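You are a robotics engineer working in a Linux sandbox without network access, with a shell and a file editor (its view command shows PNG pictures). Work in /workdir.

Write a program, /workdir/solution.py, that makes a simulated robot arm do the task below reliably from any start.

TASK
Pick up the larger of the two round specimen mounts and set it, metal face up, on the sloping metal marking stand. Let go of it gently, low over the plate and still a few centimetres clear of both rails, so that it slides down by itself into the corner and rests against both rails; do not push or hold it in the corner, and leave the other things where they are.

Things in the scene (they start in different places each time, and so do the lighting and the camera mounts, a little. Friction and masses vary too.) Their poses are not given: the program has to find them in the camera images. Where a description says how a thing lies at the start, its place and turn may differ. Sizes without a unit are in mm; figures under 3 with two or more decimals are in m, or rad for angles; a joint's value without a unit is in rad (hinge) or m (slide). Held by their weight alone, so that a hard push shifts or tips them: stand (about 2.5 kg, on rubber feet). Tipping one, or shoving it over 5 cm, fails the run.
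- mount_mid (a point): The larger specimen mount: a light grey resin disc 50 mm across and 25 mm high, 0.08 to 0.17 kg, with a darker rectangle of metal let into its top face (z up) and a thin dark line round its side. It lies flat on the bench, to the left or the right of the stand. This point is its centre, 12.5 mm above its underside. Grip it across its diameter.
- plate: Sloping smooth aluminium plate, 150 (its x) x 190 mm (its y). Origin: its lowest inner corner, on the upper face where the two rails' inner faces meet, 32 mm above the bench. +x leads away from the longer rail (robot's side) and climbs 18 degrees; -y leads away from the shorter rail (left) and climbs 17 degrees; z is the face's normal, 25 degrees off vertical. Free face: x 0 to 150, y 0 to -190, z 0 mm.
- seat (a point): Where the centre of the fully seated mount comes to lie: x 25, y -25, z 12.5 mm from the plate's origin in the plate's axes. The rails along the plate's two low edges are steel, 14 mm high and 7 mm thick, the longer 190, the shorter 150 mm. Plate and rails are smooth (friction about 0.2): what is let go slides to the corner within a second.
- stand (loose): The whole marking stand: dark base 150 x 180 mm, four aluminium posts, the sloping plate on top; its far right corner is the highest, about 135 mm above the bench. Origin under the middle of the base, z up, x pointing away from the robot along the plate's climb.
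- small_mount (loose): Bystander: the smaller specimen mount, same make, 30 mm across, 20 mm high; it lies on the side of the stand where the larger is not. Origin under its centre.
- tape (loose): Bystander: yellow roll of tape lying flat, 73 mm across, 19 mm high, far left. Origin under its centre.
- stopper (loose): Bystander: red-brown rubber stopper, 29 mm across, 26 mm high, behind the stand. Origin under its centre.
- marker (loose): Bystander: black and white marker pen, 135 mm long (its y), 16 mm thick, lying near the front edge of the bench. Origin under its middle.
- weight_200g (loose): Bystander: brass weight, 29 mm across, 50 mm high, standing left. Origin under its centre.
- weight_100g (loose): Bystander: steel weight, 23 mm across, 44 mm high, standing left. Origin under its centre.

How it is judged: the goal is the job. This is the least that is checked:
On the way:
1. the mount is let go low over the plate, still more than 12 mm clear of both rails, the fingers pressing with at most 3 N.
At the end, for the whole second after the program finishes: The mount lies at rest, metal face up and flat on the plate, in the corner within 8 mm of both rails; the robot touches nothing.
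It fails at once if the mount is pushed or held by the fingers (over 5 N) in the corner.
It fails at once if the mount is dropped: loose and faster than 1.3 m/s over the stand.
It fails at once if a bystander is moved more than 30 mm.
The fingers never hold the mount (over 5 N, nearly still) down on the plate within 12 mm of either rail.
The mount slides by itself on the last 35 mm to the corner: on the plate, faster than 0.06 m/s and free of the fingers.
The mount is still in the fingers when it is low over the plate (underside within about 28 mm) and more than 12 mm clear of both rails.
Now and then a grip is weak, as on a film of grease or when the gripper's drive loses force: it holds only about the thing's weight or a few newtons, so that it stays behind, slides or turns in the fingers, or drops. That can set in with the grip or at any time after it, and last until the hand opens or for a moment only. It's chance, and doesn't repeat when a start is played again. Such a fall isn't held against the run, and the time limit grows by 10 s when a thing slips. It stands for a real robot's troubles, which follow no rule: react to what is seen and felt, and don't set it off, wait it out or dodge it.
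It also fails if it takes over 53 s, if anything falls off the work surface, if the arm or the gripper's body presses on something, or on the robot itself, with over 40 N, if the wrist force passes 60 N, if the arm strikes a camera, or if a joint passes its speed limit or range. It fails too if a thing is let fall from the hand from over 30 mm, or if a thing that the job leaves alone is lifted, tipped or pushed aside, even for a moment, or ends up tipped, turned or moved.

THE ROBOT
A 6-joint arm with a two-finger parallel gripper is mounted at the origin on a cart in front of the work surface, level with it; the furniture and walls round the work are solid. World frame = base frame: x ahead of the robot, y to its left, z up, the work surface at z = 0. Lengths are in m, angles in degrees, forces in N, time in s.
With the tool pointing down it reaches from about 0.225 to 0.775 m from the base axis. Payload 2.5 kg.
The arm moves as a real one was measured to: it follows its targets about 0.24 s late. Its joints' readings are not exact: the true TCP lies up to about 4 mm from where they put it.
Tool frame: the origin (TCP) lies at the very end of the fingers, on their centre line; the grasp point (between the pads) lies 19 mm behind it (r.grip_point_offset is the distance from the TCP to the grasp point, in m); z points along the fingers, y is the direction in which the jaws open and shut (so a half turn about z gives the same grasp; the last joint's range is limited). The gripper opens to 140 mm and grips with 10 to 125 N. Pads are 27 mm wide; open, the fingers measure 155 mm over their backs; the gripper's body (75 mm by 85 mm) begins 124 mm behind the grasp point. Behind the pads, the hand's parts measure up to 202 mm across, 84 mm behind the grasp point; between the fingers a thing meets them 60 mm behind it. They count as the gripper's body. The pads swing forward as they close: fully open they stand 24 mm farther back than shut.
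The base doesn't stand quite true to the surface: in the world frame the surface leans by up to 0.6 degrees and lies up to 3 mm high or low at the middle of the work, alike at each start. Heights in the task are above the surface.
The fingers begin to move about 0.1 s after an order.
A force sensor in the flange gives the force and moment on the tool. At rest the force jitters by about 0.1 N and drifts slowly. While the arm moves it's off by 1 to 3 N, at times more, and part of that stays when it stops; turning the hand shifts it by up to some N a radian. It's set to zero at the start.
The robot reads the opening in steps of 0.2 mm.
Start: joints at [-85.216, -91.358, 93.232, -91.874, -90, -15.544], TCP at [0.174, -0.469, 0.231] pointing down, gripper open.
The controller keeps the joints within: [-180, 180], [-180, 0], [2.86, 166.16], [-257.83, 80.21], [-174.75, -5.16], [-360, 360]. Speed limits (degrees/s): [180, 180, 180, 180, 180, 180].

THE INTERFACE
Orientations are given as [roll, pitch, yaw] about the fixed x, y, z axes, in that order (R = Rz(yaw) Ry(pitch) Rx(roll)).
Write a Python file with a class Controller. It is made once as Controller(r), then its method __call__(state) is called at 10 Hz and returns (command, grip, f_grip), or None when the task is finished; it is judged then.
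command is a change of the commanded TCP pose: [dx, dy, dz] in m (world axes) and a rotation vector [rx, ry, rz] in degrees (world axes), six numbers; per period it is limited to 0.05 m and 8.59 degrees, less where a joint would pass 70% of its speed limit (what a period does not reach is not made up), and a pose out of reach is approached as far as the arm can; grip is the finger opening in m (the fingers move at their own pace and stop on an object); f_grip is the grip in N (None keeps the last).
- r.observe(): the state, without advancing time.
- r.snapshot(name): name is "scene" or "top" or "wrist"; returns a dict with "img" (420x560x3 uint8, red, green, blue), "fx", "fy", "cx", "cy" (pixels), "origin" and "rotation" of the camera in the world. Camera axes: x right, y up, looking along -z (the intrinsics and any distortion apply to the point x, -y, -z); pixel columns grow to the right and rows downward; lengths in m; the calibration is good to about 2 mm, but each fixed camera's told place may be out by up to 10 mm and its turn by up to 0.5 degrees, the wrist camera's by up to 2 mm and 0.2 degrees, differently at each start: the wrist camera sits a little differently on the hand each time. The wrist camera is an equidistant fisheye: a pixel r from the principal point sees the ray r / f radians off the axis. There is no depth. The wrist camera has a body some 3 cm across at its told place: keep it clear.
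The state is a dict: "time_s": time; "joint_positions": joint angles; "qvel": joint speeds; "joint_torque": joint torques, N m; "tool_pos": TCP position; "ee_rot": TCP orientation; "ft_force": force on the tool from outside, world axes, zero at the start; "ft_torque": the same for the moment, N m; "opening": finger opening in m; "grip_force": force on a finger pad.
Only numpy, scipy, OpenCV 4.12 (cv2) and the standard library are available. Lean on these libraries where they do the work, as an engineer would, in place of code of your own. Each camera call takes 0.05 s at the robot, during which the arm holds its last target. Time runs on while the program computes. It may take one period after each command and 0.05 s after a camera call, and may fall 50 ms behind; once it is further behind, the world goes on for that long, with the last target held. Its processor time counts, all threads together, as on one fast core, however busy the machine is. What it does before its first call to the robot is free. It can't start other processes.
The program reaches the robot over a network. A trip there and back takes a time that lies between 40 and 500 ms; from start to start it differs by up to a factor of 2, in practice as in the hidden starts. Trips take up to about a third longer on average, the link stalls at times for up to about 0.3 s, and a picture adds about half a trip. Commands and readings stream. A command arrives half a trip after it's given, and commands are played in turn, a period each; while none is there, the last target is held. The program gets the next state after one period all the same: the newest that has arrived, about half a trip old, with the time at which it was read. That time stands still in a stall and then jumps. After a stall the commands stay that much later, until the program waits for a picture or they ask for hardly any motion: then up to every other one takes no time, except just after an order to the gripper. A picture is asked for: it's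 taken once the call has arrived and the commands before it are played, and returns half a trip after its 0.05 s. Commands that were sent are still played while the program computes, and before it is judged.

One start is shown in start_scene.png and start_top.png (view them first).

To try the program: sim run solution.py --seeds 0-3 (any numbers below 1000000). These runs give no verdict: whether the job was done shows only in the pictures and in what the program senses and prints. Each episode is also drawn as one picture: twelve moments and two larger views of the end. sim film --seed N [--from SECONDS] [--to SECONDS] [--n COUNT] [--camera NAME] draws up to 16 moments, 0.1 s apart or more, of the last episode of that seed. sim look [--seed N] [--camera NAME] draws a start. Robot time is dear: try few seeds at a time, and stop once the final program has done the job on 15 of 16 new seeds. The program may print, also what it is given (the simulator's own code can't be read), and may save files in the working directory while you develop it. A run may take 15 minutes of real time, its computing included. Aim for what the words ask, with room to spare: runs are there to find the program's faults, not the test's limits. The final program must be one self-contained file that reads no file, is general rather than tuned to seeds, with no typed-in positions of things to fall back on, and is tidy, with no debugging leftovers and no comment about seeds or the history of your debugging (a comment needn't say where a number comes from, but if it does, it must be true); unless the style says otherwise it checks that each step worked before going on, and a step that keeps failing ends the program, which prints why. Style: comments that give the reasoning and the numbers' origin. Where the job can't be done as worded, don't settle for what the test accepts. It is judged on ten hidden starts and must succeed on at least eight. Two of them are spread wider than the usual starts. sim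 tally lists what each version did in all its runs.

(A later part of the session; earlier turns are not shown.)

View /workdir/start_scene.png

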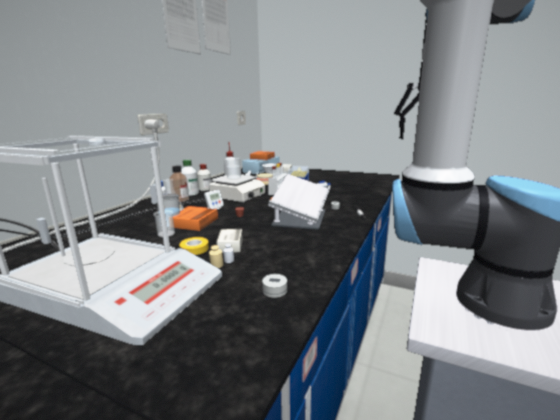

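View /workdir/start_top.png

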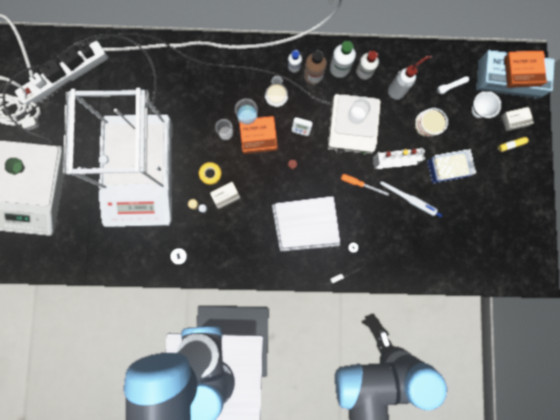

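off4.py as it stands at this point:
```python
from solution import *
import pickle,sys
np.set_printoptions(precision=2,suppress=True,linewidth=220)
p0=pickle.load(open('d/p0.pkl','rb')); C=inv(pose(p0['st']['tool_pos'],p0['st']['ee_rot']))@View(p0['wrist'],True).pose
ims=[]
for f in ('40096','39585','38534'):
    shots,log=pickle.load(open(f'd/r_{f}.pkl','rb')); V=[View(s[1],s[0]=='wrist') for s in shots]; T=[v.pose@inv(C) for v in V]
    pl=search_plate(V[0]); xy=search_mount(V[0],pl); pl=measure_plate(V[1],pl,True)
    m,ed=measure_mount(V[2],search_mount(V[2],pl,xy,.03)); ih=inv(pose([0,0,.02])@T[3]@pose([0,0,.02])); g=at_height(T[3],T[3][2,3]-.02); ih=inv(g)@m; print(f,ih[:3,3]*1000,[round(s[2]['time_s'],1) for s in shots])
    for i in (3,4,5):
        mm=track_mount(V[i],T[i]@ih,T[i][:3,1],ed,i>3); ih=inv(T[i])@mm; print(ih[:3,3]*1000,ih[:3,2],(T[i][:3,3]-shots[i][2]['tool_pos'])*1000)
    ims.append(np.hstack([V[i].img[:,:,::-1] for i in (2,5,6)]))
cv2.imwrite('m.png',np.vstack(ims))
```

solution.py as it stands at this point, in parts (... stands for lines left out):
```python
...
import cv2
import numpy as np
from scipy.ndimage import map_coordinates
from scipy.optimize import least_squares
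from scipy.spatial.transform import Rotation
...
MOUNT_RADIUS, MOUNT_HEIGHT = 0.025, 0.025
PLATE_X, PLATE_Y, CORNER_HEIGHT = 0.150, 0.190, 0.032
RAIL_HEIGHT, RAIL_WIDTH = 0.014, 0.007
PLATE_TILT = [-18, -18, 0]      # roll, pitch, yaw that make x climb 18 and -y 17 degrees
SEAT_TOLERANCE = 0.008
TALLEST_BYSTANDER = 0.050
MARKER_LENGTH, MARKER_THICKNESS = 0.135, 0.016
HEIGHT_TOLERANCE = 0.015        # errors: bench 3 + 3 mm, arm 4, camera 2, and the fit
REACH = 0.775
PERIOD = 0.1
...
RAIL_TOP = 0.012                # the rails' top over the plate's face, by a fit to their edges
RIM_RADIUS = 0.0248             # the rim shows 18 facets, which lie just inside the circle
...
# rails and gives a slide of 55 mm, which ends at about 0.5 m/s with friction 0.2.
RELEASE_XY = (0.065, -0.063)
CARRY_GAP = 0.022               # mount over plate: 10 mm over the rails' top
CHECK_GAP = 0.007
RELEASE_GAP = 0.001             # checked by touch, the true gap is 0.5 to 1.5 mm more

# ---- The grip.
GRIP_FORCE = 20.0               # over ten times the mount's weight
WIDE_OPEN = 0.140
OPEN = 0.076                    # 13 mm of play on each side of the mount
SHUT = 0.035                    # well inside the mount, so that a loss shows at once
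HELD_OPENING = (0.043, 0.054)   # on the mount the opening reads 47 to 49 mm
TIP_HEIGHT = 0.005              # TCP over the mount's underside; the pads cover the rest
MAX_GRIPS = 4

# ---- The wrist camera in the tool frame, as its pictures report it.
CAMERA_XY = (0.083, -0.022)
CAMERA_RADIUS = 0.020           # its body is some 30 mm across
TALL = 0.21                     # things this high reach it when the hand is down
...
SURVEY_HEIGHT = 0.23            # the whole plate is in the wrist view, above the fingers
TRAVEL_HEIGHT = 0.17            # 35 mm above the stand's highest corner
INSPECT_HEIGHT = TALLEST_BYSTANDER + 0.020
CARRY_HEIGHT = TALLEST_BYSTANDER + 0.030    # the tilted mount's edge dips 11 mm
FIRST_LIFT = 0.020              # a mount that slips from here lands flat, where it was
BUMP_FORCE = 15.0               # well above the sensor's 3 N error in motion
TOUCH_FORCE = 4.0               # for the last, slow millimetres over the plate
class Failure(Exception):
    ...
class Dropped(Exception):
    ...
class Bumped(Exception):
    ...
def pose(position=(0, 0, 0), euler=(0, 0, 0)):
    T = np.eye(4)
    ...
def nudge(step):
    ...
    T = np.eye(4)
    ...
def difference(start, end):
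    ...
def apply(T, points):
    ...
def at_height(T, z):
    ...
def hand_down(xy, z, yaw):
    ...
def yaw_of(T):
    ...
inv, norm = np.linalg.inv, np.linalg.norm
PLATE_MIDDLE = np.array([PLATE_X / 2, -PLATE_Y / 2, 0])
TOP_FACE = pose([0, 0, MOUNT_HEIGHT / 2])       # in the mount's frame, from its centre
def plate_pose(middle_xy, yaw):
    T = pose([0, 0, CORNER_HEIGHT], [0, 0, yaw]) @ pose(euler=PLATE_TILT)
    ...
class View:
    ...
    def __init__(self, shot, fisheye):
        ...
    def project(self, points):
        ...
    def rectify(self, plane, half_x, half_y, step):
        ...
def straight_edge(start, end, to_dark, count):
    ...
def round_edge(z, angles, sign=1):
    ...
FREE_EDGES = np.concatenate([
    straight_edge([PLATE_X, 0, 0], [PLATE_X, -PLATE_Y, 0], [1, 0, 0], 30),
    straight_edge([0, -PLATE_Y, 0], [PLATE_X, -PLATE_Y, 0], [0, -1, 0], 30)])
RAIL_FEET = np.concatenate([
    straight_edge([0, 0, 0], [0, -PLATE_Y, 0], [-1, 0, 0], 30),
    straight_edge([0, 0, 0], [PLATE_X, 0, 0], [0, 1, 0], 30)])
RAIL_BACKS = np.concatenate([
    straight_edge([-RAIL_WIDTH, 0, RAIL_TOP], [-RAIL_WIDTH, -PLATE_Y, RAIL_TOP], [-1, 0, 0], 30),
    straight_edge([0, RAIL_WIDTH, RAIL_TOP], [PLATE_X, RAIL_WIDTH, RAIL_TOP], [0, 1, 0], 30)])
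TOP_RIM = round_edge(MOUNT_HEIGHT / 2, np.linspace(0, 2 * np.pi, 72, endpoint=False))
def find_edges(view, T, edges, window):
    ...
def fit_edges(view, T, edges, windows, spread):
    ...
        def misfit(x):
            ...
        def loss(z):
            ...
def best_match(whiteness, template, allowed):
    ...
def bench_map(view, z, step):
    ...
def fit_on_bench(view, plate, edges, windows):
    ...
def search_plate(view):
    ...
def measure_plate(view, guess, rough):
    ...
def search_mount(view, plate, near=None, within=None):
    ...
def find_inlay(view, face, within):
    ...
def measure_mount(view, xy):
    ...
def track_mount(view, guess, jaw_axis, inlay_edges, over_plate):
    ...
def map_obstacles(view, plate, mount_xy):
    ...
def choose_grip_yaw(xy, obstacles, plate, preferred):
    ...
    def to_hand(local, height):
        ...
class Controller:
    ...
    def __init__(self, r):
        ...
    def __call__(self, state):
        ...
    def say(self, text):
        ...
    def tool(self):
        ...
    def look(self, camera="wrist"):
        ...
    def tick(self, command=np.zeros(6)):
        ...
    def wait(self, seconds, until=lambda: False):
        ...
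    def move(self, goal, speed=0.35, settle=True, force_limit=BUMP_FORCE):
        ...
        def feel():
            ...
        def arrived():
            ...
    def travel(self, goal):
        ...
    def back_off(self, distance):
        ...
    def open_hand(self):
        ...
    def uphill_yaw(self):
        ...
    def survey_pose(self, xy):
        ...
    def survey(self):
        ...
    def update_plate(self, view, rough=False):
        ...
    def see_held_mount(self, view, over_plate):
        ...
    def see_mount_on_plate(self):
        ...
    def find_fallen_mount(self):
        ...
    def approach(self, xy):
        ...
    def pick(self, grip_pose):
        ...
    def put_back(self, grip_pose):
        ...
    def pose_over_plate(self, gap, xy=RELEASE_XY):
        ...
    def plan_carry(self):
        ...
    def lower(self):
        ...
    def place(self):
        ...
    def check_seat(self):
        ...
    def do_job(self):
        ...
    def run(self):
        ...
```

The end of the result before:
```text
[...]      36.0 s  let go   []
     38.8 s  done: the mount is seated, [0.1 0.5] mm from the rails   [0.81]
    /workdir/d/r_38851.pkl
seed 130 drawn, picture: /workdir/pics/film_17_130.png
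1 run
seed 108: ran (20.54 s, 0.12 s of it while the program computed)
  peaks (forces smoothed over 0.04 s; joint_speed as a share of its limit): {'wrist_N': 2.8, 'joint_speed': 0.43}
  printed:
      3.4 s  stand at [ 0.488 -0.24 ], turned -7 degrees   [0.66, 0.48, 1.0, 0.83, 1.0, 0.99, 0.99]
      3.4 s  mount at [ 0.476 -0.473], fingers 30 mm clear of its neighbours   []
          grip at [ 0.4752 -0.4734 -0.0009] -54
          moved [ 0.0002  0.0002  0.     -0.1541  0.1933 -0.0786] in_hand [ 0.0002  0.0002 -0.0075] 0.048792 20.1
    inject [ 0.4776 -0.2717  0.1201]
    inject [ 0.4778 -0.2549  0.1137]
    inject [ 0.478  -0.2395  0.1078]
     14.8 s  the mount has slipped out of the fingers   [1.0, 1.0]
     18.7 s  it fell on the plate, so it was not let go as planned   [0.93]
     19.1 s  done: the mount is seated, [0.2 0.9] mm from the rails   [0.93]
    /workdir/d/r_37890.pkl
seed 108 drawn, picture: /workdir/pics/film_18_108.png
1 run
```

```bash
cd /workdir; sim film --seed 144 --from 11.8 --to 14.8 --n 16 --camera wrist; python3 - <<'E'
import pickle,cv2,numpy as np
sh,_=pickle.load(open('d/r_39513.pkl','rb')); cv2.imwrite('m.png',np.hstack([s[1]['img'][:,:,::-1] for s in sh[-3:]]))
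E
```

View /workdir/m.png

```text
picture: /workdir/pics/part_2_144.png
```

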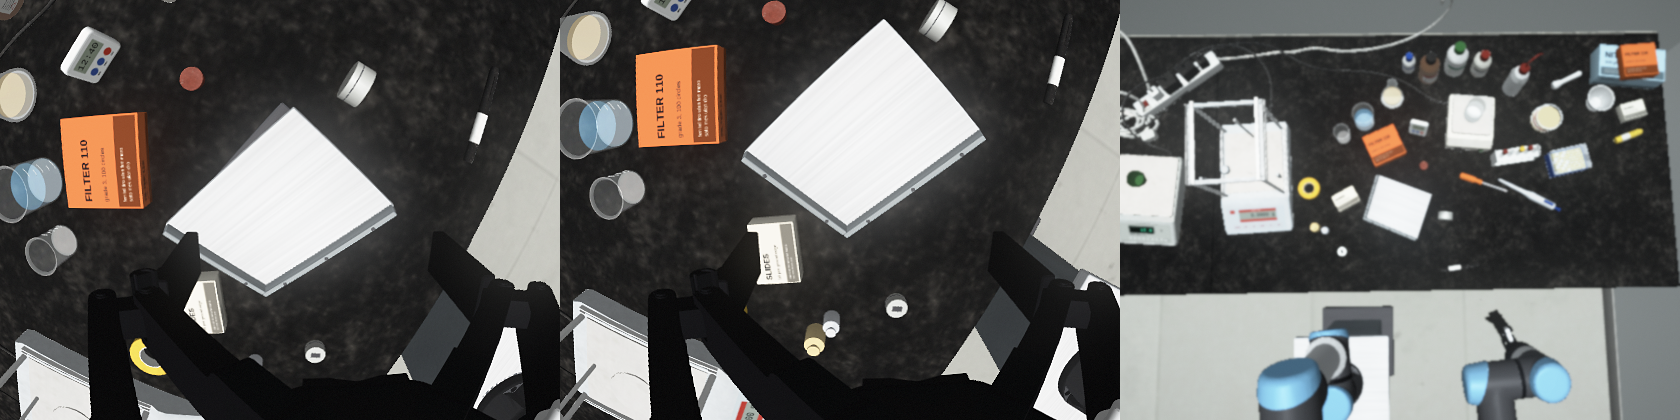

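```bash
cd /workdir; cat > off7.py <<'E'
from solution import *
import pickle
np.set_printoptions(precision=1,suppress=True,linewidth=220)
rng=np.random.default_rng(1)
for f in ('40018','37297','37909','36362','38448'):
    shots,log=pickle.load(open(f'd/r_{f}.pkl','rb')); V=[View(s[1],s[0]=='wrist') for s in shots]; T=[pose(s[2]['tool_pos'],s[2]['ee_rot']) for s in shots]
    pl=search_plate(V[0]); xy=search_mount(V[0],pl); pl=measure_plate(V[1],pl,True)
    m,ed=measure_mount(V[2],search_mount(V[2],pl,xy,.03)); ih=inv(at_height(T[3],T[3][2,3]-.02))@m
    for i in (3,4):
        ref=inv(T[i])@track_mount(V[i],T[i]@ih,T[i][:3,1],ed,i>3); out=[]
        for k in range(25):
            d=[rng.uniform(-.005,.005),0,rng.uniform(-.014,.003)]; a=rng.uniform(-25,25)
            g=ref.copy(); g[:3,:3]=pose(euler=[0,a,0])[:3,:3]@g[:3,:3]; g[:3,3]+=d
            r=track_mount(V[i],T[i]@g,T[i][:3,1],ed,i>3)
            e=[np.nan]*6 if r is None else difference(ref,inv(T[i])@r); out.append([norm(e[:3])*1000,norm(e[3:])])
        out=np.array(out); print(f,i,'fail',np.isnan(out[:,0]).sum(),'median',np.nanmedian(out,0),'max',np.nanmax(out,0))
E
python3 off7.py; awk 'length>100{print FILENAME": "FNR": "length}' solution.py; sed -n '/^class Controller/,$p' solution.py
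```

```text
40018 3 fail 0 median [0.5 0.7] max [1.4 1.9]
40018 4 fail 0 median [0.1 0.4] max [0.4 1.6]
37297 3 fail 0 median [0.6 0.7] max [1.7 1.9]
37297 4 fail 0 median [0.2 0.6] max [3.4 4.8]
37909 3 fail 0 median [0.2 0.6] max [0.7 2.7]
37909 4 fail 1 median [0.2 0.5] max [0.6 2.9]
36362 3 fail 0 median [0.7 1. ] max [1.1 2.2]
36362 4 fail 0 median [0.2 0.5] max [1.1 2.7]
38448 3 fail 0 median [0.9 1.3] max [1.8 2.3]
38448 4 fail 0 median [0.1 0.4] max [0.4 1.4]
solution.py: 618: 103
solution.py: 651: 102
solution.py: 666: 101
class Controller:
    """Runs the job as a generator that yields one motion command a period."""

    def __init__(self, r):
        self.robot = r
        self.state = r.observe()
        self.home = self.target = self.tool()   # target: the sum of the commands sent
        self.grip = WIDE_OPEN
        self.holding = False
        self.plate = None
        self.top_error = np.zeros(2)            # what to add to the top camera's places
        self.obstacles = None
        self.inlay_edges = None
        self.in_hand = None                     # the mount's pose in the tool frame
        self.job = self.run()

    def __call__(self, state):
        self.state = state
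        command = next(self.job, None)
        return None if command is None else (command, self.grip, GRIP_FORCE)

    def say(self, text):
        print(f"{self.state['time_s']:5.1f} s  {text}")

    def tool(self):
        return pose(self.state["tool_pos"], self.state["ee_rot"])

    def look(self, camera="wrist"):
        shot = self.robot.snapshot(camera)
        self.state = self.robot.observe()       # the arm settles further during the call
        return View(shot, fisheye=camera == "wrist")

    # ---- motion

    def tick(self, command=np.zeros(6)):
        """Send one command, then check that a held mount is still there."""
        position = self.target[:3, 3] + command[:3]
        self.target = nudge(command) @ self.target
        self.target[:3, 3] = position
        yield command
        if self.holding and self.state["opening"] < HELD_OPENING[0]:
            self.holding = False
            raise Dropped

    def wait(self, seconds, until=lambda: False):
        """Hold still for so long, or until a condition holds; returns whether it does."""
        for _ in range(round(seconds / PERIOD)):
            if until():
                break
            yield from self.tick()
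        return until()

    def move(self, goal, speed=0.35, settle=True, force_limit=BUMP_FORCE):
        """Go straight to goal, easing in and out, at most at speed and 90 degrees/s."""
        force = np.array(self.state["ft_force"])

        def feel():
            if norm(self.state["ft_force"] - force) > force_limit:
                raise Bumped

        def arrived():
            feel()
            error = difference(self.tool(), goal)
            return norm(error[:3]) < 0.0006 and norm(error[3:]) < 0.2

        for _ in range(2):
            way = difference(self.target, goal)
            # The second term keeps the acceleration under 1 m/s^2.
            seconds = max(np.pi / 2 * norm(way[:3]) / speed, np.pi * np.sqrt(norm(way[:3]) / 2),
                          np.pi / 2 * norm(way[3:]) / 90, 2 * PERIOD)
            phase = np.linspace(0, np.pi, int(np.ceil(seconds / PERIOD)) + 1)
            for share in np.diff(-np.cos(phase) / 2):
                yield from self.tick(share * way)
                feel()
            # The arm's lag, a round trip and a stall come to less than 2 s.
            if not settle or (yield from self.wait(2.0, arrived)):
                return
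            self.target = self.tool()           # a command was cut short: make it up
        if norm(difference(self.tool(), goal)[:3]) > 0.003:
            raise Failure(f"the arm does not reach {goal[:3, 3].round(3)}")

    def travel(self, goal):
        """Take the hand up, across and down to goal, over the stand."""
        z = max(TRAVEL_HEIGHT, goal[2, 3])
        if self.target[2, 3] < TRAVEL_HEIGHT - 0.001:
            yield from self.move(at_height(self.target, TRAVEL_HEIGHT), settle=False)
        if goal[2, 3] < z:
            yield from self.move(at_height(goal, z), settle=False)
            yield from self.wait(0.2)           # so that the arm's lag cuts no corner
        yield from self.move(goal)

    def back_off(self, distance):
        """Draw back along the fingers from where the hand really is."""
        yield from self.move(self.tool() @ pose([0, 0, -distance]), force_limit=np.inf)

    def open_hand(self):
        self.holding, self.grip = False, OPEN
        if not (yield from self.wait(3.0, lambda: abs(self.state["opening"] - OPEN) < 0.003)):
            raise Failure("the fingers do not open")

    # ---- looking

    def uphill_yaw(self):
        """The yaw at which the jaws lie level across the plate, the camera uphill."""
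        return np.degrees(np.arctan2(-self.plate[1, 2], -self.plate[0, 2]))

    def survey_pose(self, xy):
        # Set back by 55 mm, the hand has the place in the clear upper half of its view.
        return hand_down(xy, SURVEY_HEIGHT, self.uphill_yaw()) @ pose([-0.055, 0, 0])

    def survey(self):
        """Find stand, mount and neighbours; returns the mount's rough place."""
        for _ in range(3):
            view = self.look("top")
            self.plate = search_plate(view)
            xy = None if self.plate is None else search_mount(view, self.plate)
            if xy is not None:
                break
        else:
            raise Failure("the top camera does not show both the stand and the large mount")
        obstacles = map_obstacles(view, self.plate, xy)
        middle = apply(self.plate, PLATE_MIDDLE)[:2]
        yield from self.travel(self.survey_pose(middle))
        self.update_plate(self.look(), rough=True)
        self.top_error = apply(self.plate, PLATE_MIDDLE)[:2] - middle
        self.obstacles = obstacles + [*self.top_error, 0]
        self.say(f"stand at {(middle + self.top_error).round(3)}, "
                 f"turned {yaw_of(self.plate):.0f} degrees")
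        return xy + self.top_error

    def update_plate(self, view, rough=False):
        """Measure the plate, in new pictures if need be; returns the picture used."""
        for _ in range(3):
            plate = measure_plate(view, self.plate, rough)
            if plate is not None:
                self.plate = plate
                return view
            view, rough = self.look(), True
        raise Failure("the plate's edges cannot be measured")

    def see_held_mount(self, view, over_plate):
        """Update the mount's pose in the hand; returns how it has moved, None if unseen."""
        tool = self.tool()
        mount = track_mount(view, tool @ self.in_hand, tool[:3, 1], self.inlay_edges, over_plate)
        if mount is None:
            return None
        before, self.in_hand = self.in_hand, inv(tool) @ mount
        return difference(before, self.in_hand)

    def see_mount_on_plate(self):
        """The mount's distances from the two rails, if it lies face up on the plate."""
        view = self.update_plate(self.look())
        face = self.plate @ pose(PLATE_MIDDLE + [0, 0, MOUNT_HEIGHT])
        inlay = find_inlay(view, face, 0.10)
        if inlay is None:
            return None
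        x, y, _ = apply(inv(self.plate), inlay[0][:3, 3])
        return np.array([x, -y]) - MOUNT_RADIUS if x > 0 > y and x < PLATE_X and y > -PLATE_Y else None

    def find_fallen_mount(self):
        """After a drop: the mount's place on the bench, or None if it is on the plate."""
        xy = self.tool()[:2, 3]
        middle = apply(self.plate, PLATE_MIDDLE)[:2]
        if self.target[2, 3] < INSPECT_HEIGHT:  # still over the pick: look there first
            yield from self.move(at_height(self.target, INSPECT_HEIGHT))
            yield from self.open_hand()
            found = search_mount(self.look(), self.plate, xy, 0.04)
            if found is not None:
                return found
        yield from self.move(at_height(self.target, SURVEY_HEIGHT), settle=False)
        self.grip = WIDE_OPEN                   # takes the fingers out of the view
        yield from self.travel(self.survey_pose((xy + middle) / 2))
        found = search_mount(self.look(), self.plate, xy, 0.25)
        if found is not None:
            return found
        yield from self.travel(self.survey_pose(middle))
        if self.see_mount_on_plate() is not None:
            return None
        yield from self.travel(self.home)
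        found = search_mount(self.look("top"), self.plate)
        if found is None:
            raise Failure("the fallen mount is nowhere to be seen with its metal face up")
        return found + self.top_error

    # ---- handling

    def approach(self, xy):
        """Bring the open hand over the mount and measure it; returns the gripping pose."""
        self.grip = OPEN
        yaw, clearance = choose_grip_yaw(xy, self.obstacles, self.plate, self.uphill_yaw())
        self.say(f"mount at {xy.round(3)}, fingers {clearance * 1000:.0f} mm clear of its neighbours")
        if clearance < -0.008:      # blur and the assumed heights make the map that cautious
            raise Failure("there is no room for the fingers beside the mount")
        over = hand_down(xy, INSPECT_HEIGHT, yaw)
        shift = difference(self.target, over)
        if norm(shift[:3]) < 0.03 and norm(shift[3:]) < 20:
            yield from self.move(over)
        else:
            yield from self.travel(over)
        for _ in range(3):
            view = self.look()
            found = search_mount(view, self.plate, xy, 0.03)
            seen = None if found is None else measure_mount(view, found)
            if seen is not None and abs(seen[0][2, 3] - MOUNT_HEIGHT / 2) < HEIGHT_TOLERANCE:
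                mount, self.inlay_edges = seen
                grip_pose = hand_down(mount[:2, 3], mount[2, 3] - MOUNT_HEIGHT / 2 + TIP_HEIGHT, yaw)
                self.in_hand = inv(grip_pose) @ mount
                return grip_pose
        raise Failure("the wrist camera does not find the mount flat with its metal face up")

    def pick(self, grip_pose):
        """Grip the mount and lift it a little; returns whether it is firmly held."""
        yield from self.move(at_height(grip_pose, INSPECT_HEIGHT - 0.01), settle=False)
        yield from self.move(grip_pose, speed=0.08)
        self.grip = SHUT
        yield from self.wait(2.0, lambda: self.state["grip_force"] > 0.7 * GRIP_FORCE)
        yield from self.wait(0.2)
        if self.state["grip_force"] < 0.5 * GRIP_FORCE \
                or not HELD_OPENING[0] < self.state["opening"] < HELD_OPENING[1]:
            self.say(f"poor grip: {self.state['grip_force']:.0f} N "
                     f"at {self.state['opening'] * 1000:.0f} mm")
            return False
        self.holding = True
        # Closing presses the mount on the bench, and that force goes as it lifts.
        yield from self.move(pose([0, 0, FIRST_LIFT]) @ grip_pose, speed=0.05,
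                             force_limit=2 * BUMP_FORCE)
        moved = self.see_held_mount(self.look(), over_plate=False)
        # The jaws centre the mount along y; a shift along the fingers or a turn is a slip.
        if moved is None or abs(moved[2]) > 0.004 or abs(moved[4]) > 8:
            self.say("the mount has slipped in the fingers")
            return False
        return True

    def put_back(self, grip_pose):
        """Set the mount down where it was picked up, let go, and rise to look again."""
        if self.holding:
            over = pose([0, 0, FIRST_LIFT]) @ grip_pose
            if norm(difference(self.target, over)[:3]) > 0.005:
                yield from self.travel(over)
            # Having slid or turned, the mount hangs lower than when it was gripped.
            mount = grip_pose @ self.in_hand
            lowest = (mount[2, 3] - MOUNT_HEIGHT / 2 * mount[2, 2]
                      - MOUNT_RADIUS * norm(mount[:2, 2]))
            sag = grip_pose[2, 3] - TIP_HEIGHT - lowest
            try:
                yield from self.move(pose([0, 0, sag + 0.003]) @ grip_pose, speed=0.02,
                                     force_limit=TOUCH_FORCE)
            except Bumped:
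                yield from self.back_off(0.001)
        yield from self.open_hand()
        yield from self.move(at_height(self.target, INSPECT_HEIGHT), settle=False)

    def pose_over_plate(self, gap, xy=RELEASE_XY):
        """The hand's pose that holds the mount parallel to the plate, gap above it.

        The jaws lie level, so the mount slides out between them without touching.
        """
        normal = self.plate[:3, 2]
        level = np.cross([0, 0, 1], normal)
        level /= norm(level)
        wanted = np.c_[np.cross(level, normal), normal, level]
        mount_up = self.in_hand[:3, 2]
        sideways = np.cross(np.cross(mount_up, [0, 1, 0]), mount_up)
        sideways /= norm(sideways)
        held = np.c_[np.cross(sideways, mount_up), mount_up, sideways]
        T = np.eye(4)
        T[:3, :3] = wanted @ held.T
        centre = apply(self.plate, [*xy, gap + MOUNT_HEIGHT / 2])
        T[:3, 3] = centre - T[:3, :3] @ self.in_hand[:3, 3]
        return T

    def plan_carry(self):
        """Waypoints from the pick to over the plate, as low as is safe, so a fall is short.

        The hand rises, takes on the plate's slope outside the stand, and then
        follows the plate's face to the release point.
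        """
        start, end = self.target, self.pose_over_plate(CARRY_GAP)
        margin = 0.055          # the mount's radius, the fingers and the rail
        for share in np.linspace(0, 1, 50):
            entry = end.copy()
            entry[:2, 3] += share * (start[:2, 3] - end[:2, 3])
            entry[2, 3] -= (entry[:3, 3] - end[:3, 3]) @ self.plate[:3, 2] / self.plate[2, 2]
            x, y, _ = apply(inv(self.plate), entry[:3, 3])
            if not (-margin < x < PLATE_X + margin and -PLATE_Y - margin < y < margin):
                break
        entry[2, 3] = max(entry[2, 3], CARRY_HEIGHT)
        return [at_height(start, entry[2, 3]), entry, end]

    def lower(self):
        """Bring the mount down to just over the plate; returns whether it is there.

        It is measured before each step, as it may have shifted in the fingers.
        """
        for _ in range(5):
            view = self.update_plate(self.look())
            moved = self.see_held_mount(view, over_plate=True)
            yield from self.tick()
            if moved is None:
                return False
            mount = inv(self.plate) @ self.tool() @ self.in_hand
            gap = mount[2, 3] - MOUNT_HEIGHT / 2
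            tilt = np.degrees(np.arccos(min(mount[2, 2], 1)))
            self.say(f"mount {gap * 1000:.1f} mm over the plate, {tilt:.1f} degrees off parallel")
            if gap > CHECK_GAP + 0.003 or tilt > 3:
                yield from self.move(self.pose_over_plate(CHECK_GAP), speed=0.05)
                continue
            try:
                yield from self.move(self.pose_over_plate(RELEASE_GAP), speed=0.012,
                                     force_limit=TOUCH_FORCE)
            except Bumped:
                self.say("the mount has touched the plate")
                yield from self.back_off(0.001)
            return True
        return False

    def place(self):
        """Carry the mount to the plate and let go; returns whether that was done."""
        rise, entry, end = self.plan_carry()
        yield from self.move(rise, settle=False)
        yield from self.move(entry, settle=False)
        yield from self.move(end, speed=0.2)
        if not (yield from self.lower()):
            self.say("the mount does not sit squarely in the fingers")
            return False
        yield from self.open_hand()
        self.say("let go")
        yield from self.wait(1.0)               # the slide takes less than a second
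        yield from self.move(self.target @ pose([0, 0, -0.07]))
        return True

    def check_seat(self):
        for _ in range(3):
            clear = self.see_mount_on_plate()
            if clear is not None and np.abs(clear).max() < SEAT_TOLERANCE / 2:
                self.say(f"done: the mount is seated, {(clear * 1000).round(1)} mm from the rails")
                return
            yield from self.wait(0.5)
        # Gripping or pushing it beside a rail is forbidden, so there is no second try.
        raise Failure("the mount is not seen face up on the plate" if clear is None else
                      f"the mount has stopped {(clear * 1000).round(1)} mm from the rails")

    def do_job(self):
        xy = yield from self.survey()
        for _ in range(MAX_GRIPS):
            grip_pose = yield from self.approach(xy)
            xy = grip_pose[:2, 3]
            try:
                if (yield from self.pick(grip_pose)) and (yield from self.place()):
                    break
                yield from self.put_back(grip_pose)
            except Dropped:
                self.say("the mount has slipped out of the fingers")
                xy = yield from self.find_fallen_mount()
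                if xy is None:
                    self.say("it fell on the plate, so it was not let go as planned")
                    break
            except Bumped:
                self.say("the hand has met something; backing off")
                yield from self.back_off(0.015)
                yield from self.put_back(grip_pose)
        else:
            raise Failure(f"the mount was not placed in {MAX_GRIPS} grips")
        yield from self.check_seat()

    def run(self):
        try:
            yield from self.do_job()
        except Failure as why:
            self.say(f"stopped: {why}")
        except (Bumped, Dropped) as why:
            self.say(f"stopped: {why.__doc__}")
```

```bash
cd /workdir; python3 - <<'E'
s=open('solution.py').read()
def rep(a,b):
    global s
    assert s.count(a)==1,a
    s=s.replace(a,b)
rep("GRIP_FORCE = 20.0               # over ten times the mount's weight","GRIP_FORCE = 15.0               # nine times the heaviest mount's weight, yet it yields to a knock")
rep("""        self.in_hand = None                     # the mount's pose in the tool frame
""","""        self.in_hand = None                     # the mount's pose in the tool frame, if known
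""")
rep("""        if mount is None:
            return None
        before, self.in_hand""","""        if mount is None:
            self.in_hand = None
            return None
        before, self.in_hand""")
rep("""                yield from self.travel(over)
            # Having slid""","""                yield from self.travel(over)
        # If it is not known how the mount hangs, the short fall from here is safer than
        # pressing it on the bench.
        if self.holding and self.in_hand is not None:
            # Having slid""")
rep("sag + 0.003","sag + 0.004")
rep("""        return np.array([x, -y]) - MOUNT_RADIUS if x > 0 > y and x < PLATE_X and y > -PLATE_Y else None
""","""        on_plate = 0 < x < PLATE_X and 0 < -y < PLATE_Y
        return np.array([x, -y]) - MOUNT_RADIUS if on_plate else None
""")
rep("""fingers {clearance * 1000:.0f} mm clear of its neighbours")""","""{clearance * 1000:.0f} mm to spare round the fingers")""")
rep("""                grip_pose = hand_down(mount[:2, 3], mount[2, 3] - MOUNT_HEIGHT / 2 + TIP_HEIGHT, yaw)
""","""                underside = mount[2, 3] - MOUNT_HEIGHT / 2
                grip_pose = hand_down(mount[:2, 3], underside + TIP_HEIGHT, yaw)
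""")
rep("def pose_over_plate(self, gap, xy=RELEASE_XY):","def pose_over_plate(self, gap):")
rep("[*xy, gap + MOUNT_HEIGHT / 2]","[*RELEASE_XY, gap + MOUNT_HEIGHT / 2]")
rep("""        yield from self.open_hand()
        self.say("let go")
""","""        x, y, z = 1000 * ((inv(self.plate) @ self.tool() @ self.in_hand)[:3, 3]
                          - [MOUNT_RADIUS, -MOUNT_RADIUS, MOUNT_HEIGHT / 2])
        self.say(f"letting go {z:.1f} mm over the plate, {x:.0f} and {-y:.0f} mm from the rails")
        yield from self.open_hand()
""")
rep("on the mount the opening reads 47 to 49 mm","on the mount the opening reads a little under 50 mm")
open('solution.py','w').write(s)
E
awk 'length>100{print FNR": "length}' solution.py; python3 -m pyflakes solution.py 2>&1 | head; sim run solution.py --seeds 2000-2007
```

```text
seed 2000: ran (25.09 s, 0.15 s of it while the program computed)
  peaks (forces smoothed over 0.04 s; joint_speed as a share of its limit): {'wrist_N': 4.08, 'joint_speed': 0.32}
  printed:
      3.9 s  stand at [ 0.567 -0.286], turned 0 degrees
      3.9 s  mount at [0.429 0.008], 30 mm to spare round the fingers
     16.8 s  mount 25.0 mm over the plate, 0.7 degrees off parallel
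     18.7 s  mount 6.9 mm over the plate, 0.0 degrees off parallel
     20.0 s  letting go 1.3 mm over the plate, 40 and 38 mm from the rails
     23.6 s  done: the mount is seated, [0.  0.4] mm from the rails
seed 2001: ran (23.27 s, 0.19 s of it while the program computed)
  peaks (forces smoothed over 0.04 s; joint_speed as a share of its limit): {'wrist_N': 3.1, 'joint_speed': 0.34}
  printed:
      3.5 s  stand at [ 0.544 -0.205], turned 21 degrees
      3.5 s  mount at [ 0.573 -0.374], 30 mm to spare round the fingers
     15.7 s  mount 25.4 mm over the plate, 1.0 degrees off parallel
     17.4 s  mount 7.0 mm over the plate, 0.0 degrees off parallel
     18.6 s  letting go 1.5 mm over the plate, 40 and 38 mm from the rails
     21.9 s  done: the mount is seated, [-0.1  0.5] mm from the rails
seed 2002: ran (24.07 s, 0.24 s of it while the program computed)
  peaks (forces smoothed over 0.04 s; joint_speed as a share of its limit): {'wrist_N': 2.81, 'joint_speed': 0.41}
  printed:
      3.5 s  stand at [ 0.476 -0.221], turned -16 degrees
      3.5 s  mount at [ 0.505 -0.392], 24 mm to spare round the fingers
     16.0 s  mount 23.4 mm over the plate, 3.5 degrees off parallel
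     17.9 s  mount 6.9 mm over the plate, 0.5 degrees off parallel
     19.4 s  letting go 1.4 mm over the plate, 40 and 38 mm from the rails
     22.7 s  done: the mount is seated, [0.  0.2] mm from the rails
seed 2003: ran (25.02 s, 0.19 s of it while the program computed)
  peaks (forces smoothed over 0.04 s; joint_speed as a share of its limit): {'wrist_N': 2.86, 'joint_speed': 0.6}
  printed:
      3.7 s  stand at [ 0.604 -0.228], turned 23 degrees
      3.7 s  mount at [0.591 0.075], 14 mm to spare round the fingers
     17.1 s  mount 26.2 mm over the plate, 1.7 degrees off parallel
     18.9 s  mount 7.0 mm over the plate, 0.2 degrees off parallel
     20.3 s  letting go 1.2 mm over the plate, 40 and 38 mm from the rails
     23.6 s  done: the mount is seated, [0.1 0.4] mm from the rails
seed 2004: ran (29.32 s, 0.17 s of it while the program computed)
  peaks (forces smoothed over 0.04 s; joint_speed as a share of its limit): {'wrist_N': 3.28, 'joint_speed': 0.64}
  printed:
      3.7 s  stand at [ 0.541 -0.223], turned 3 degrees
      3.7 s  mount at [0.452 0.156], 30 mm to spare round the fingers
     21.4 s  mount 25.4 mm over the plate, 1.6 degrees off parallel
     23.2 s  mount 7.2 mm over the plate, 0.1 degrees off parallel
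     24.5 s  letting go 1.4 mm over the plate, 40 and 38 mm from the rails
     27.9 s  done: the mount is seated, [0.  0.6] mm from the rails
seed 2005: ran (25.32 s, 0.12 s of it while the program computed)
  peaks (forces smoothed over 0.04 s; joint_speed as a share of its limit): {'wrist_N': 4.24, 'joint_speed': 0.28}
  printed:
      3.9 s  stand at [ 0.613 -0.296], turned 18 degrees
      3.9 s  mount at [0.443 0.068], 30 mm to spare round the fingers
     17.3 s  mount 24.6 mm over the plate, 1.5 degrees off parallel
     19.1 s  mount 7.0 mm over the plate, 0.1 degrees off parallel
     20.3 s  letting go 1.5 mm over the plate, 40 and 38 mm from the rails
     23.9 s  done: the mount is seated, [0.  0.6] mm from the rails
seed 2006: ran (36.6 s, 0.16 s of it while the program computed)
  peaks (forces smoothed over 0.04 s; joint_speed as a share of its limit): {'wrist_N': 8.94, 'joint_speed': 0.57}
  printed:
      4.1 s  stand at [ 0.643 -0.29 ], turned -6 degrees
      4.1 s  mount at [0.441 0.151], 30 mm to spare round the fingers
     13.0 s  the mount has slipped out of the fingers
     15.8 s  mount at [0.438 0.149], 30 mm to spare round the fingers
     28.5 s  mount 25.3 mm over the plate, 1.7 degrees off parallel
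     30.3 s  mount 7.3 mm over the plate, 0.0 degrees off parallel
     31.7 s  letting go 1.5 mm over the plate, 40 and 38 mm from the rails
     35.2 s  done: the mount is seated, [0.  0.5] mm from the rails
seed 2007: ran (29.34 s, 0.12 s of it while the program computed)
  peaks (forces smoothed over 0.04 s; joint_speed as a share of its limit): {'wrist_N': 4.03, 'joint_speed': 0.31}
  printed:
      3.3 s  stand at [ 0.484 -0.309], turned 8 degrees
      3.3 s  mount at [ 0.432 -0.024], 30 mm to spare round the fingers
      9.8 s  poor grip: 4 N at 50 mm
     11.0 s  mount at [ 0.433 -0.024], 30 mm to spare round the fingers
     21.2 s  mount 24.9 mm over the plate, 1.8 degrees off parallel
     23.0 s  mount 7.1 mm over the plate, 0.1 degrees off parallel
     24.3 s  letting go 1.4 mm over the plate, 40 and 38 mm from the rails
     27.9 s  done: the mount is seated, [0.2 0.5] mm from the rails
seed 2000 drawn, picture: /workdir/pics/film_26_2000.png
seed 2001 drawn, picture: /workdir/pics/film_26_2001.png
seed 2002 drawn, picture: /workdir/pics/film_26_2002.png
seed 2003 drawn, picture: /workdir/pics/film_26_2003.png
seed 2004 drawn, picture: /workdir/pics/film_26_2004.png
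seed 2005 drawn, picture: /workdir/pics/film_26_2005.png
seed 2006 drawn, picture: /workdir/pics/film_26_2006.png
seed 2007 drawn, picture: /workdir/pics/film_26_2007.png
8 run
```

```bash
cd /workdir; f=$(sim film --seed 2001 --from 18.6 --to 19.7 --n 12 --camera wrist | sed 's/picture: //'); cp $f m.png; sim run solution.py --seeds 2008-2015
```

View /workdir/m.png

View /workdir/pics/film_26_2003.png

```text
seed 2008: ran (26.4 s, 0.15 s of it while the program computed)
  peaks (forces smoothed over 0.04 s; joint_speed as a share of its limit): {'wrist_N': 3.33, 'joint_speed': 0.38}
  printed:
      3.9 s  stand at [ 0.441 -0.128], turned -22 degrees
      3.9 s  mount at [ 0.545 -0.44 ], 30 mm to spare round the fingers
     18.1 s  mount 25.1 mm over the plate, 1.5 degrees off parallel
     20.0 s  mount 7.0 mm over the plate, 0.2 degrees off parallel
     21.3 s  letting go 1.3 mm over the plate, 40 and 38 mm from the rails
     24.9 s  done: the mount is seated, [0.2 0.4] mm from the rails
seed 2009: ran (23.56 s, 0.14 s of it while the program computed)
  peaks (forces smoothed over 0.04 s; joint_speed as a share of its limit): {'wrist_N': 3.77, 'joint_speed': 0.48}
  printed:
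      3.5 s  stand at [ 0.496 -0.251], turned -3 degrees
      3.5 s  mount at [ 0.532 -0.434], 30 mm to spare round the fingers
     15.8 s  mount 25.2 mm over the plate, 1.6 degrees off parallel
     17.5 s  mount 7.0 mm over the plate, 0.1 degrees off parallel
     18.8 s  letting go 1.5 mm over the plate, 40 and 38 mm from the rails
     22.1 s  done: the mount is seated, [-0.   0.6] mm from the rails
seed 2010: ran (24.39 s, 0.19 s of it while the program computed)
  peaks (forces smoothed over 0.04 s; joint_speed as a share of its limit): {'wrist_N': 3.58, 'joint_speed': 0.31}
  printed:
      3.9 s  stand at [ 0.602 -0.276], turned -12 degrees
      3.9 s  mount at [0.546 0.085], 30 mm to spare round the fingers
     16.6 s  mount 25.3 mm over the plate, 1.1 degrees off parallel
     18.3 s  mount 7.0 mm over the plate, 0.1 degrees off parallel
     19.6 s  letting go 1.3 mm over the plate, 40 and 38 mm from the rails
     23.0 s  done: the mount is seated, [0.1 0.5] mm from the rails
seed 2011: ran (23.65 s, 0.14 s of it while the program computed)
  peaks (forces smoothed over 0.04 s; joint_speed as a share of its limit): {'wrist_N': 4.14, 'joint_speed': 0.24}
  printed:
      3.4 s  stand at [ 0.527 -0.299], turned -12 degrees
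      3.4 s  mount at [0.429 0.094], 30 mm to spare round the fingers
     16.1 s  mount 25.1 mm over the plate, 1.9 degrees off parallel
     17.7 s  mount 7.0 mm over the plate, 0.1 degrees off parallel
     18.9 s  letting go 1.3 mm over the plate, 40 and 38 mm from the rails
     22.2 s  done: the mount is seated, [-0.1  0.5] mm from the rails
seed 2012: ran (22.92 s, 0.12 s of it while the program computed)
  peaks (forces smoothed over 0.04 s; joint_speed as a share of its limit): {'wrist_N': 2.43, 'joint_speed': 0.53}
  printed:
      3.0 s  stand at [ 0.448 -0.251], turned -10 degrees
      3.0 s  mount at [ 0.541 -0.419], 30 mm to spare round the fingers
     15.3 s  mount 25.0 mm over the plate, 1.3 degrees off parallel
     17.0 s  mount 7.0 mm over the plate, 0.0 degrees off parallel
     18.2 s  letting go 1.3 mm over the plate, 40 and 38 mm from the rails
     21.5 s  done: the mount is seated, [0.  0.6] mm from the rails
seed 2013: ran (23.89 s, 0.17 s of it while the program computed)
  peaks (forces smoothed over 0.04 s; joint_speed as a share of its limit): {'wrist_N': 2.74, 'joint_speed': 0.4}
  printed:
      3.8 s  stand at [ 0.616 -0.215], turned 21 degrees
      3.8 s  mount at [ 0.508 -0.356], 30 mm to spare round the fingers
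     16.1 s  mount 24.6 mm over the plate, 1.4 degrees off parallel
     17.9 s  mount 7.0 mm over the plate, 0.1 degrees off parallel
     19.2 s  letting go 1.2 mm over the plate, 40 and 38 mm from the rails
     22.5 s  done: the mount is seated, [-0.   0.4] mm from the rails
seed 2014: ran (23.75 s, 0.18 s of it while the program computed)
  peaks (forces smoothed over 0.04 s; joint_speed as a share of its limit): {'wrist_N': 3.96, 'joint_speed': 0.28}
  printed:
      3.7 s  stand at [ 0.587 -0.221], turned 1 degrees
      3.7 s  mount at [0.45  0.095], 30 mm to spare round the fingers
     16.0 s  mount 24.8 mm over the plate, 1.1 degrees off parallel
     17.7 s  mount 7.2 mm over the plate, 0.1 degrees off parallel
     19.0 s  letting go 1.3 mm over the plate, 40 and 38 mm from the rails
     22.3 s  done: the mount is seated, [0.  0.6] mm from the rails
seed 2015: ran (22.61 s, 0.14 s of it while the program computed)
  peaks (forces smoothed over 0.04 s; joint_speed as a share of its limit): {'wrist_N': 3.96, 'joint_speed': 0.3}
  printed:
      3.5 s  stand at [ 0.607 -0.279], turned 21 degrees
      3.5 s  mount at [ 0.509 -0.012], 30 mm to spare round the fingers
     15.2 s  mount 25.2 mm over the plate, 2.1 degrees off parallel
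     16.8 s  mount 7.1 mm over the plate, 0.2 degrees off parallel
     18.0 s  letting go 1.4 mm over the plate, 40 and 38 mm from the rails
     21.2 s  done: the mount is seated, [-0.1  0.3] mm from the rails
seed 2008 drawn, picture: /workdir/pics/film_34_2008.png
seed 2009 drawn, picture: /workdir/pics/film_34_2009.png
seed 2010 drawn, picture: /workdir/pics/film_34_2010.png
seed 2011 drawn, picture: /workdir/pics/film_34_2011.png
seed 2012 drawn, picture: /workdir/pics/film_34_2012.png
seed 2013 drawn, picture: /workdir/pics/film_34_2013.png
seed 2014 drawn, picture: /workdir/pics/film_34_2014.png
seed 2015 drawn, picture: /workdir/pics/film_34_2015.png
8 run
```

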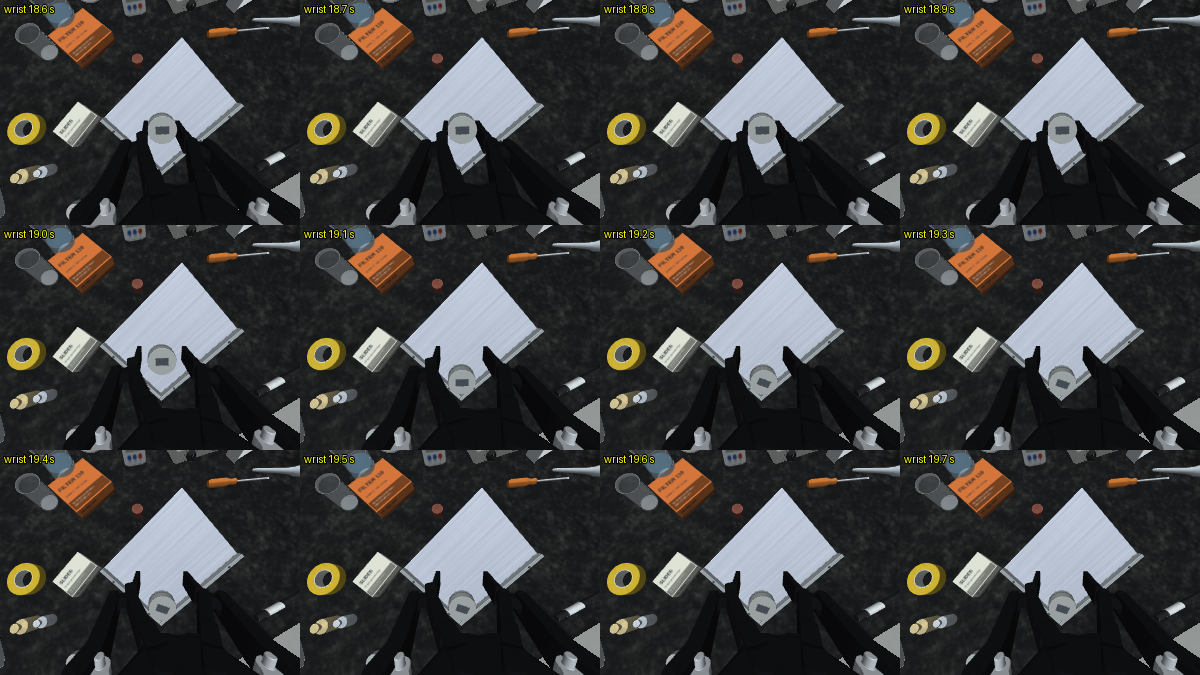

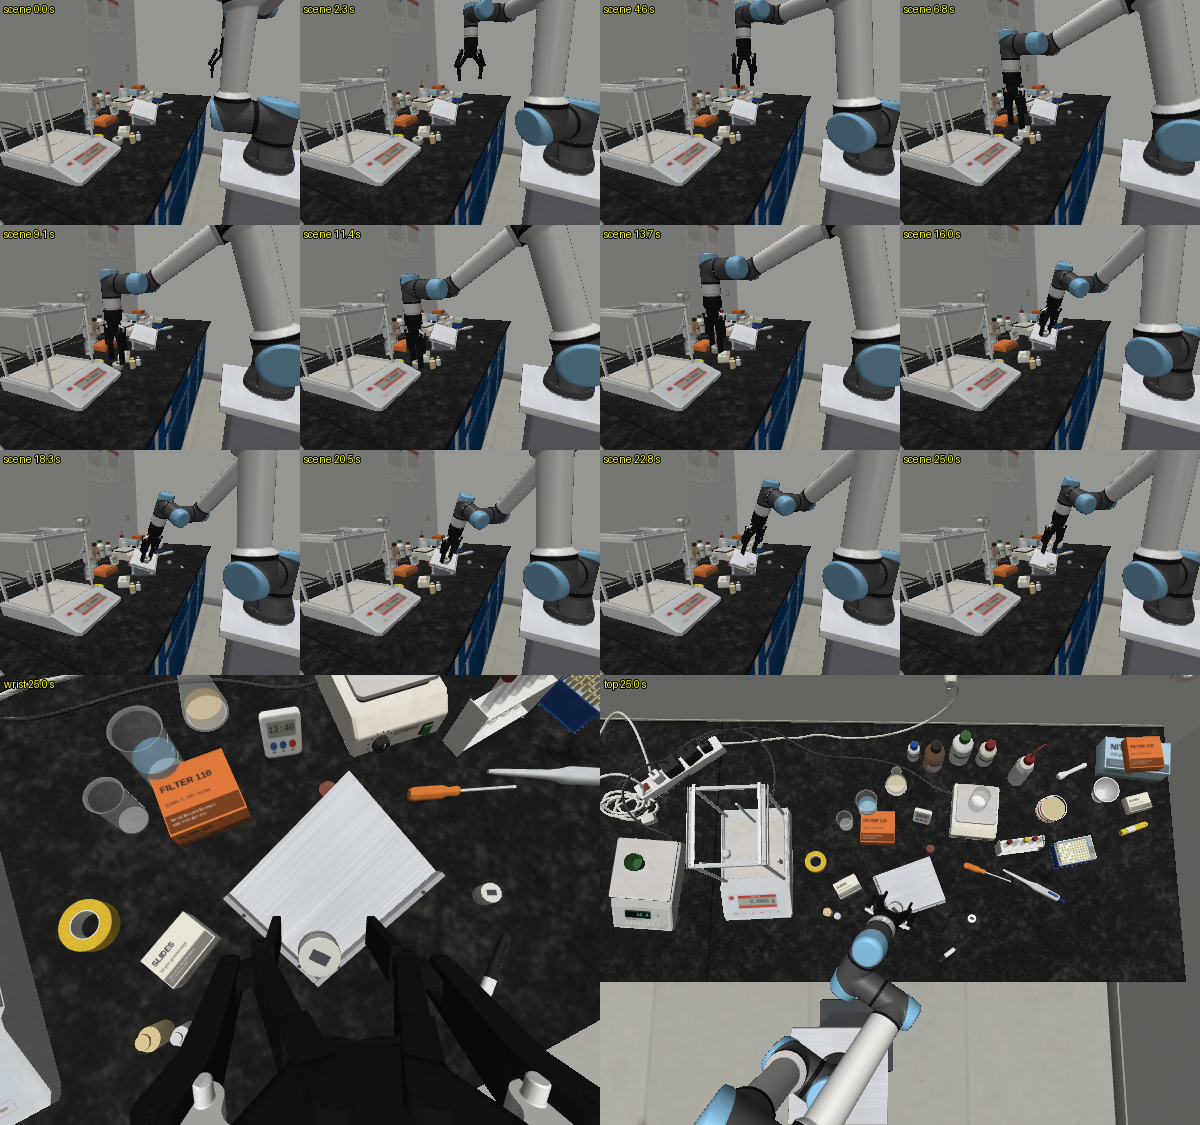

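```bash
cd /workdir; mkdir -p fl; for s in $(seq 2000 2015); do f=$(sim film --seed $s --n 2 --camera top | sed 's/picture: //'); cp $f fl/$s.png; done; python3 - <<'E'
import cv2,numpy as np
T=[]
for s in range(2000,2016):
    im=cv2.imread(f'fl/{s}.png'); h=im.shape[0]; w=h*4//3
    a,b=[cv2.cvtColor(im[:,i*w:(i+1)*w],cv2.COLOR_BGR2GRAY) for i in (0,1)]
    o=np.dstack([b,b,a])[int(h*.3):int(h*.75),int(w*.25):int(w*.78)]
    T.append(cv2.putText(cv2.resize(o,(440,280),interpolation=cv2.INTER_CUBIC),str(s),(4,18),0,.6,(0,255,255)))
print(im.shape); cv2.imwrite('m.png',np.vstack([np.hstack(T[i:i+4]) for i in range(0,16,4)]))
E
sim tally | tail -25; grep -n -i -E "seed|pickle|open\(" solution.py
```

View /workdir/m.png

```text
(450, 1200, 3)
version 1, probe.py: 1 runs, on seeds 0; peak wrist force 0 N, highest fall 0 mm, largest shift of a thing to be left alone 0 mm
version 2, probe.py: 2 runs, on seeds 0,6; peak wrist force 8 N, highest fall 6 mm, largest shift of a thing to be left alone 0 mm
version 3, dev.py: 3 runs, on seeds 0-2; peak wrist force 10 N, highest fall 2 mm, largest shift of a thing to be left alone 0 mm
version 4, dev.py: 4 runs, on seeds 3-6; peak wrist force 19 N, highest fall 2 mm, largest shift of a thing to be left alone 0 mm
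version 5, dev.py: 3 runs, on seeds 106,121,142; peak wrist force 60 N, highest fall 2 mm, largest shift of a thing to be left alone 0 mm
version 6, dev.py: 1 runs, on seeds 121; peak wrist force 1 N, highest fall 0 mm, largest shift of a thing to be left alone 0 mm
version 7, dev.py: 1 runs, on seeds 121; peak wrist force 4 N, highest fall 2 mm, largest shift of a thing to be left alone 0 mm
version 8, dev.py: 1 runs, on seeds 144; peak wrist force 3 N, highest fall 78 mm, largest shift of a thing to be left alone 0 mm
version 9, dev.py: 1 runs, on seeds 130; peak wrist force 4 N, highest fall 44 mm, largest shift of a thing to be left alone 0 mm
version 10, dev.py: 1 runs, on seeds 108; peak wrist force 3 N, highest fall 21 mm, largest shift of a thing to be left alone 0 mm
version 11, solution.py as it stands: 16 runs, on seeds 2000-2015; peak wrist force 9 N, highest fall 2 mm, largest shift of a thing to be left alone 0 mm
```

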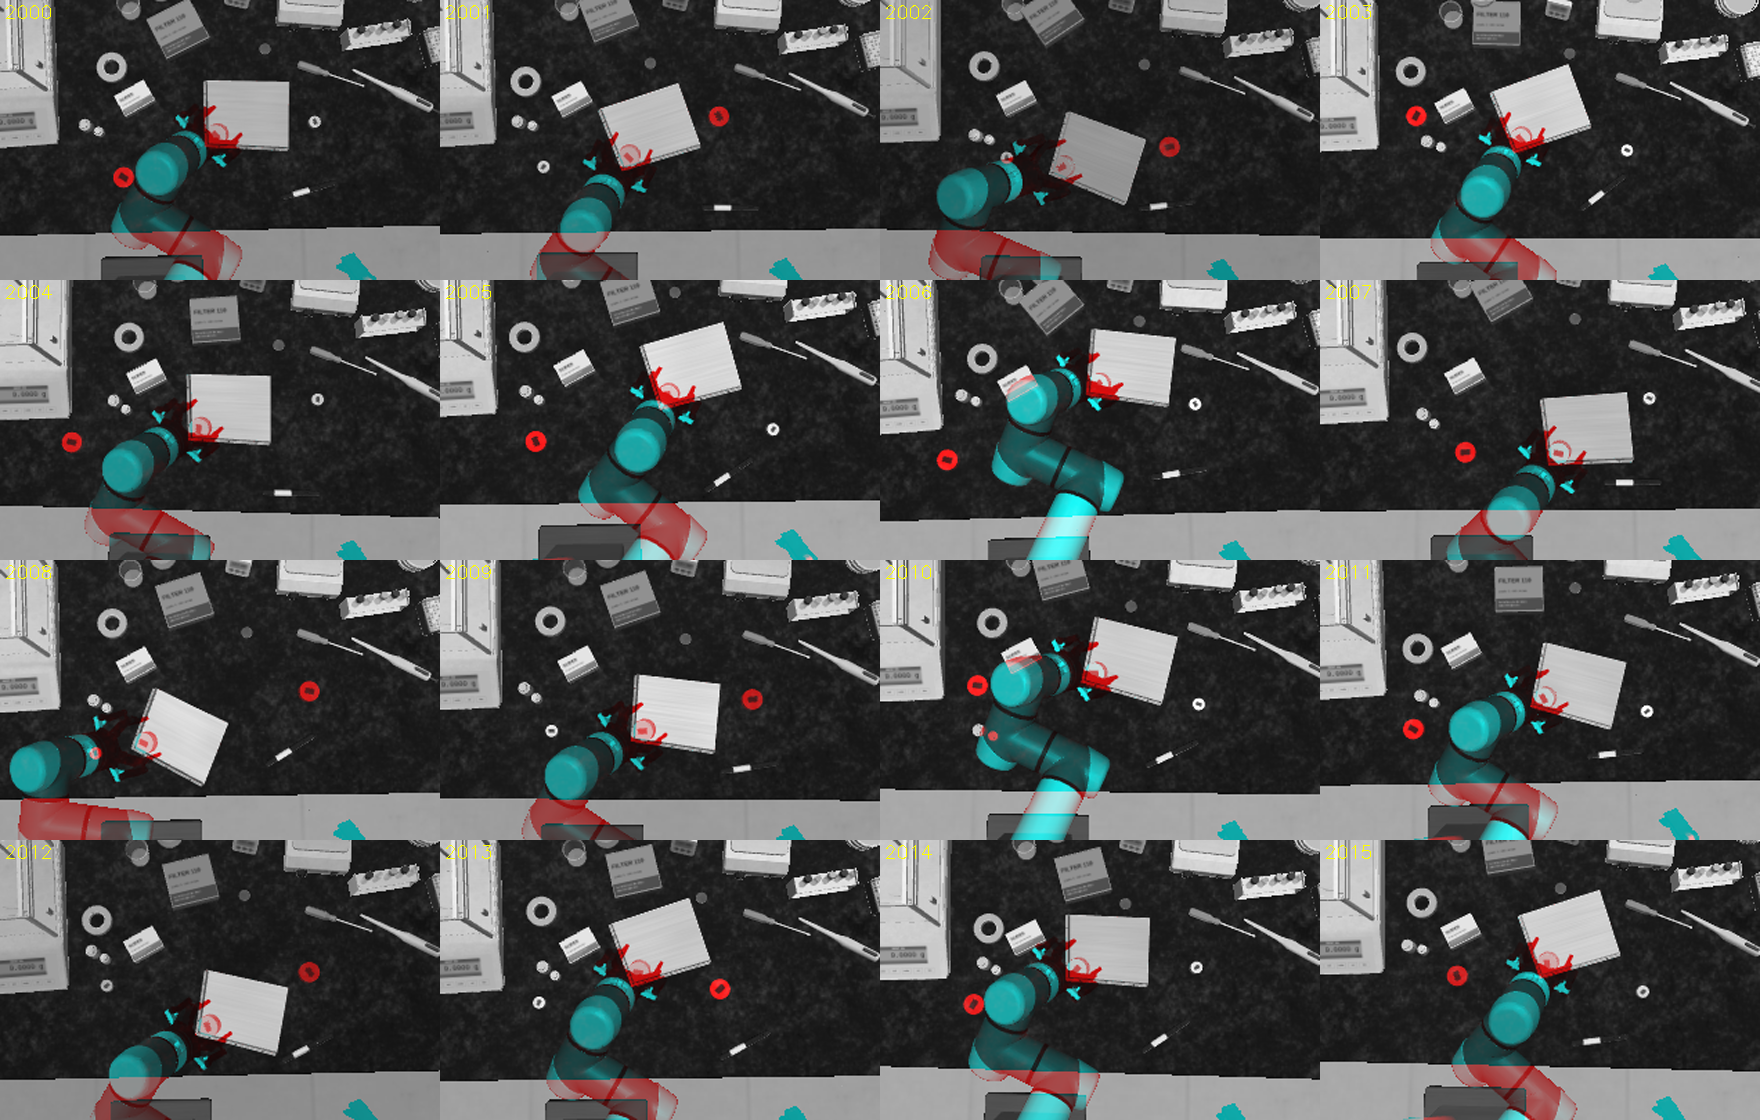

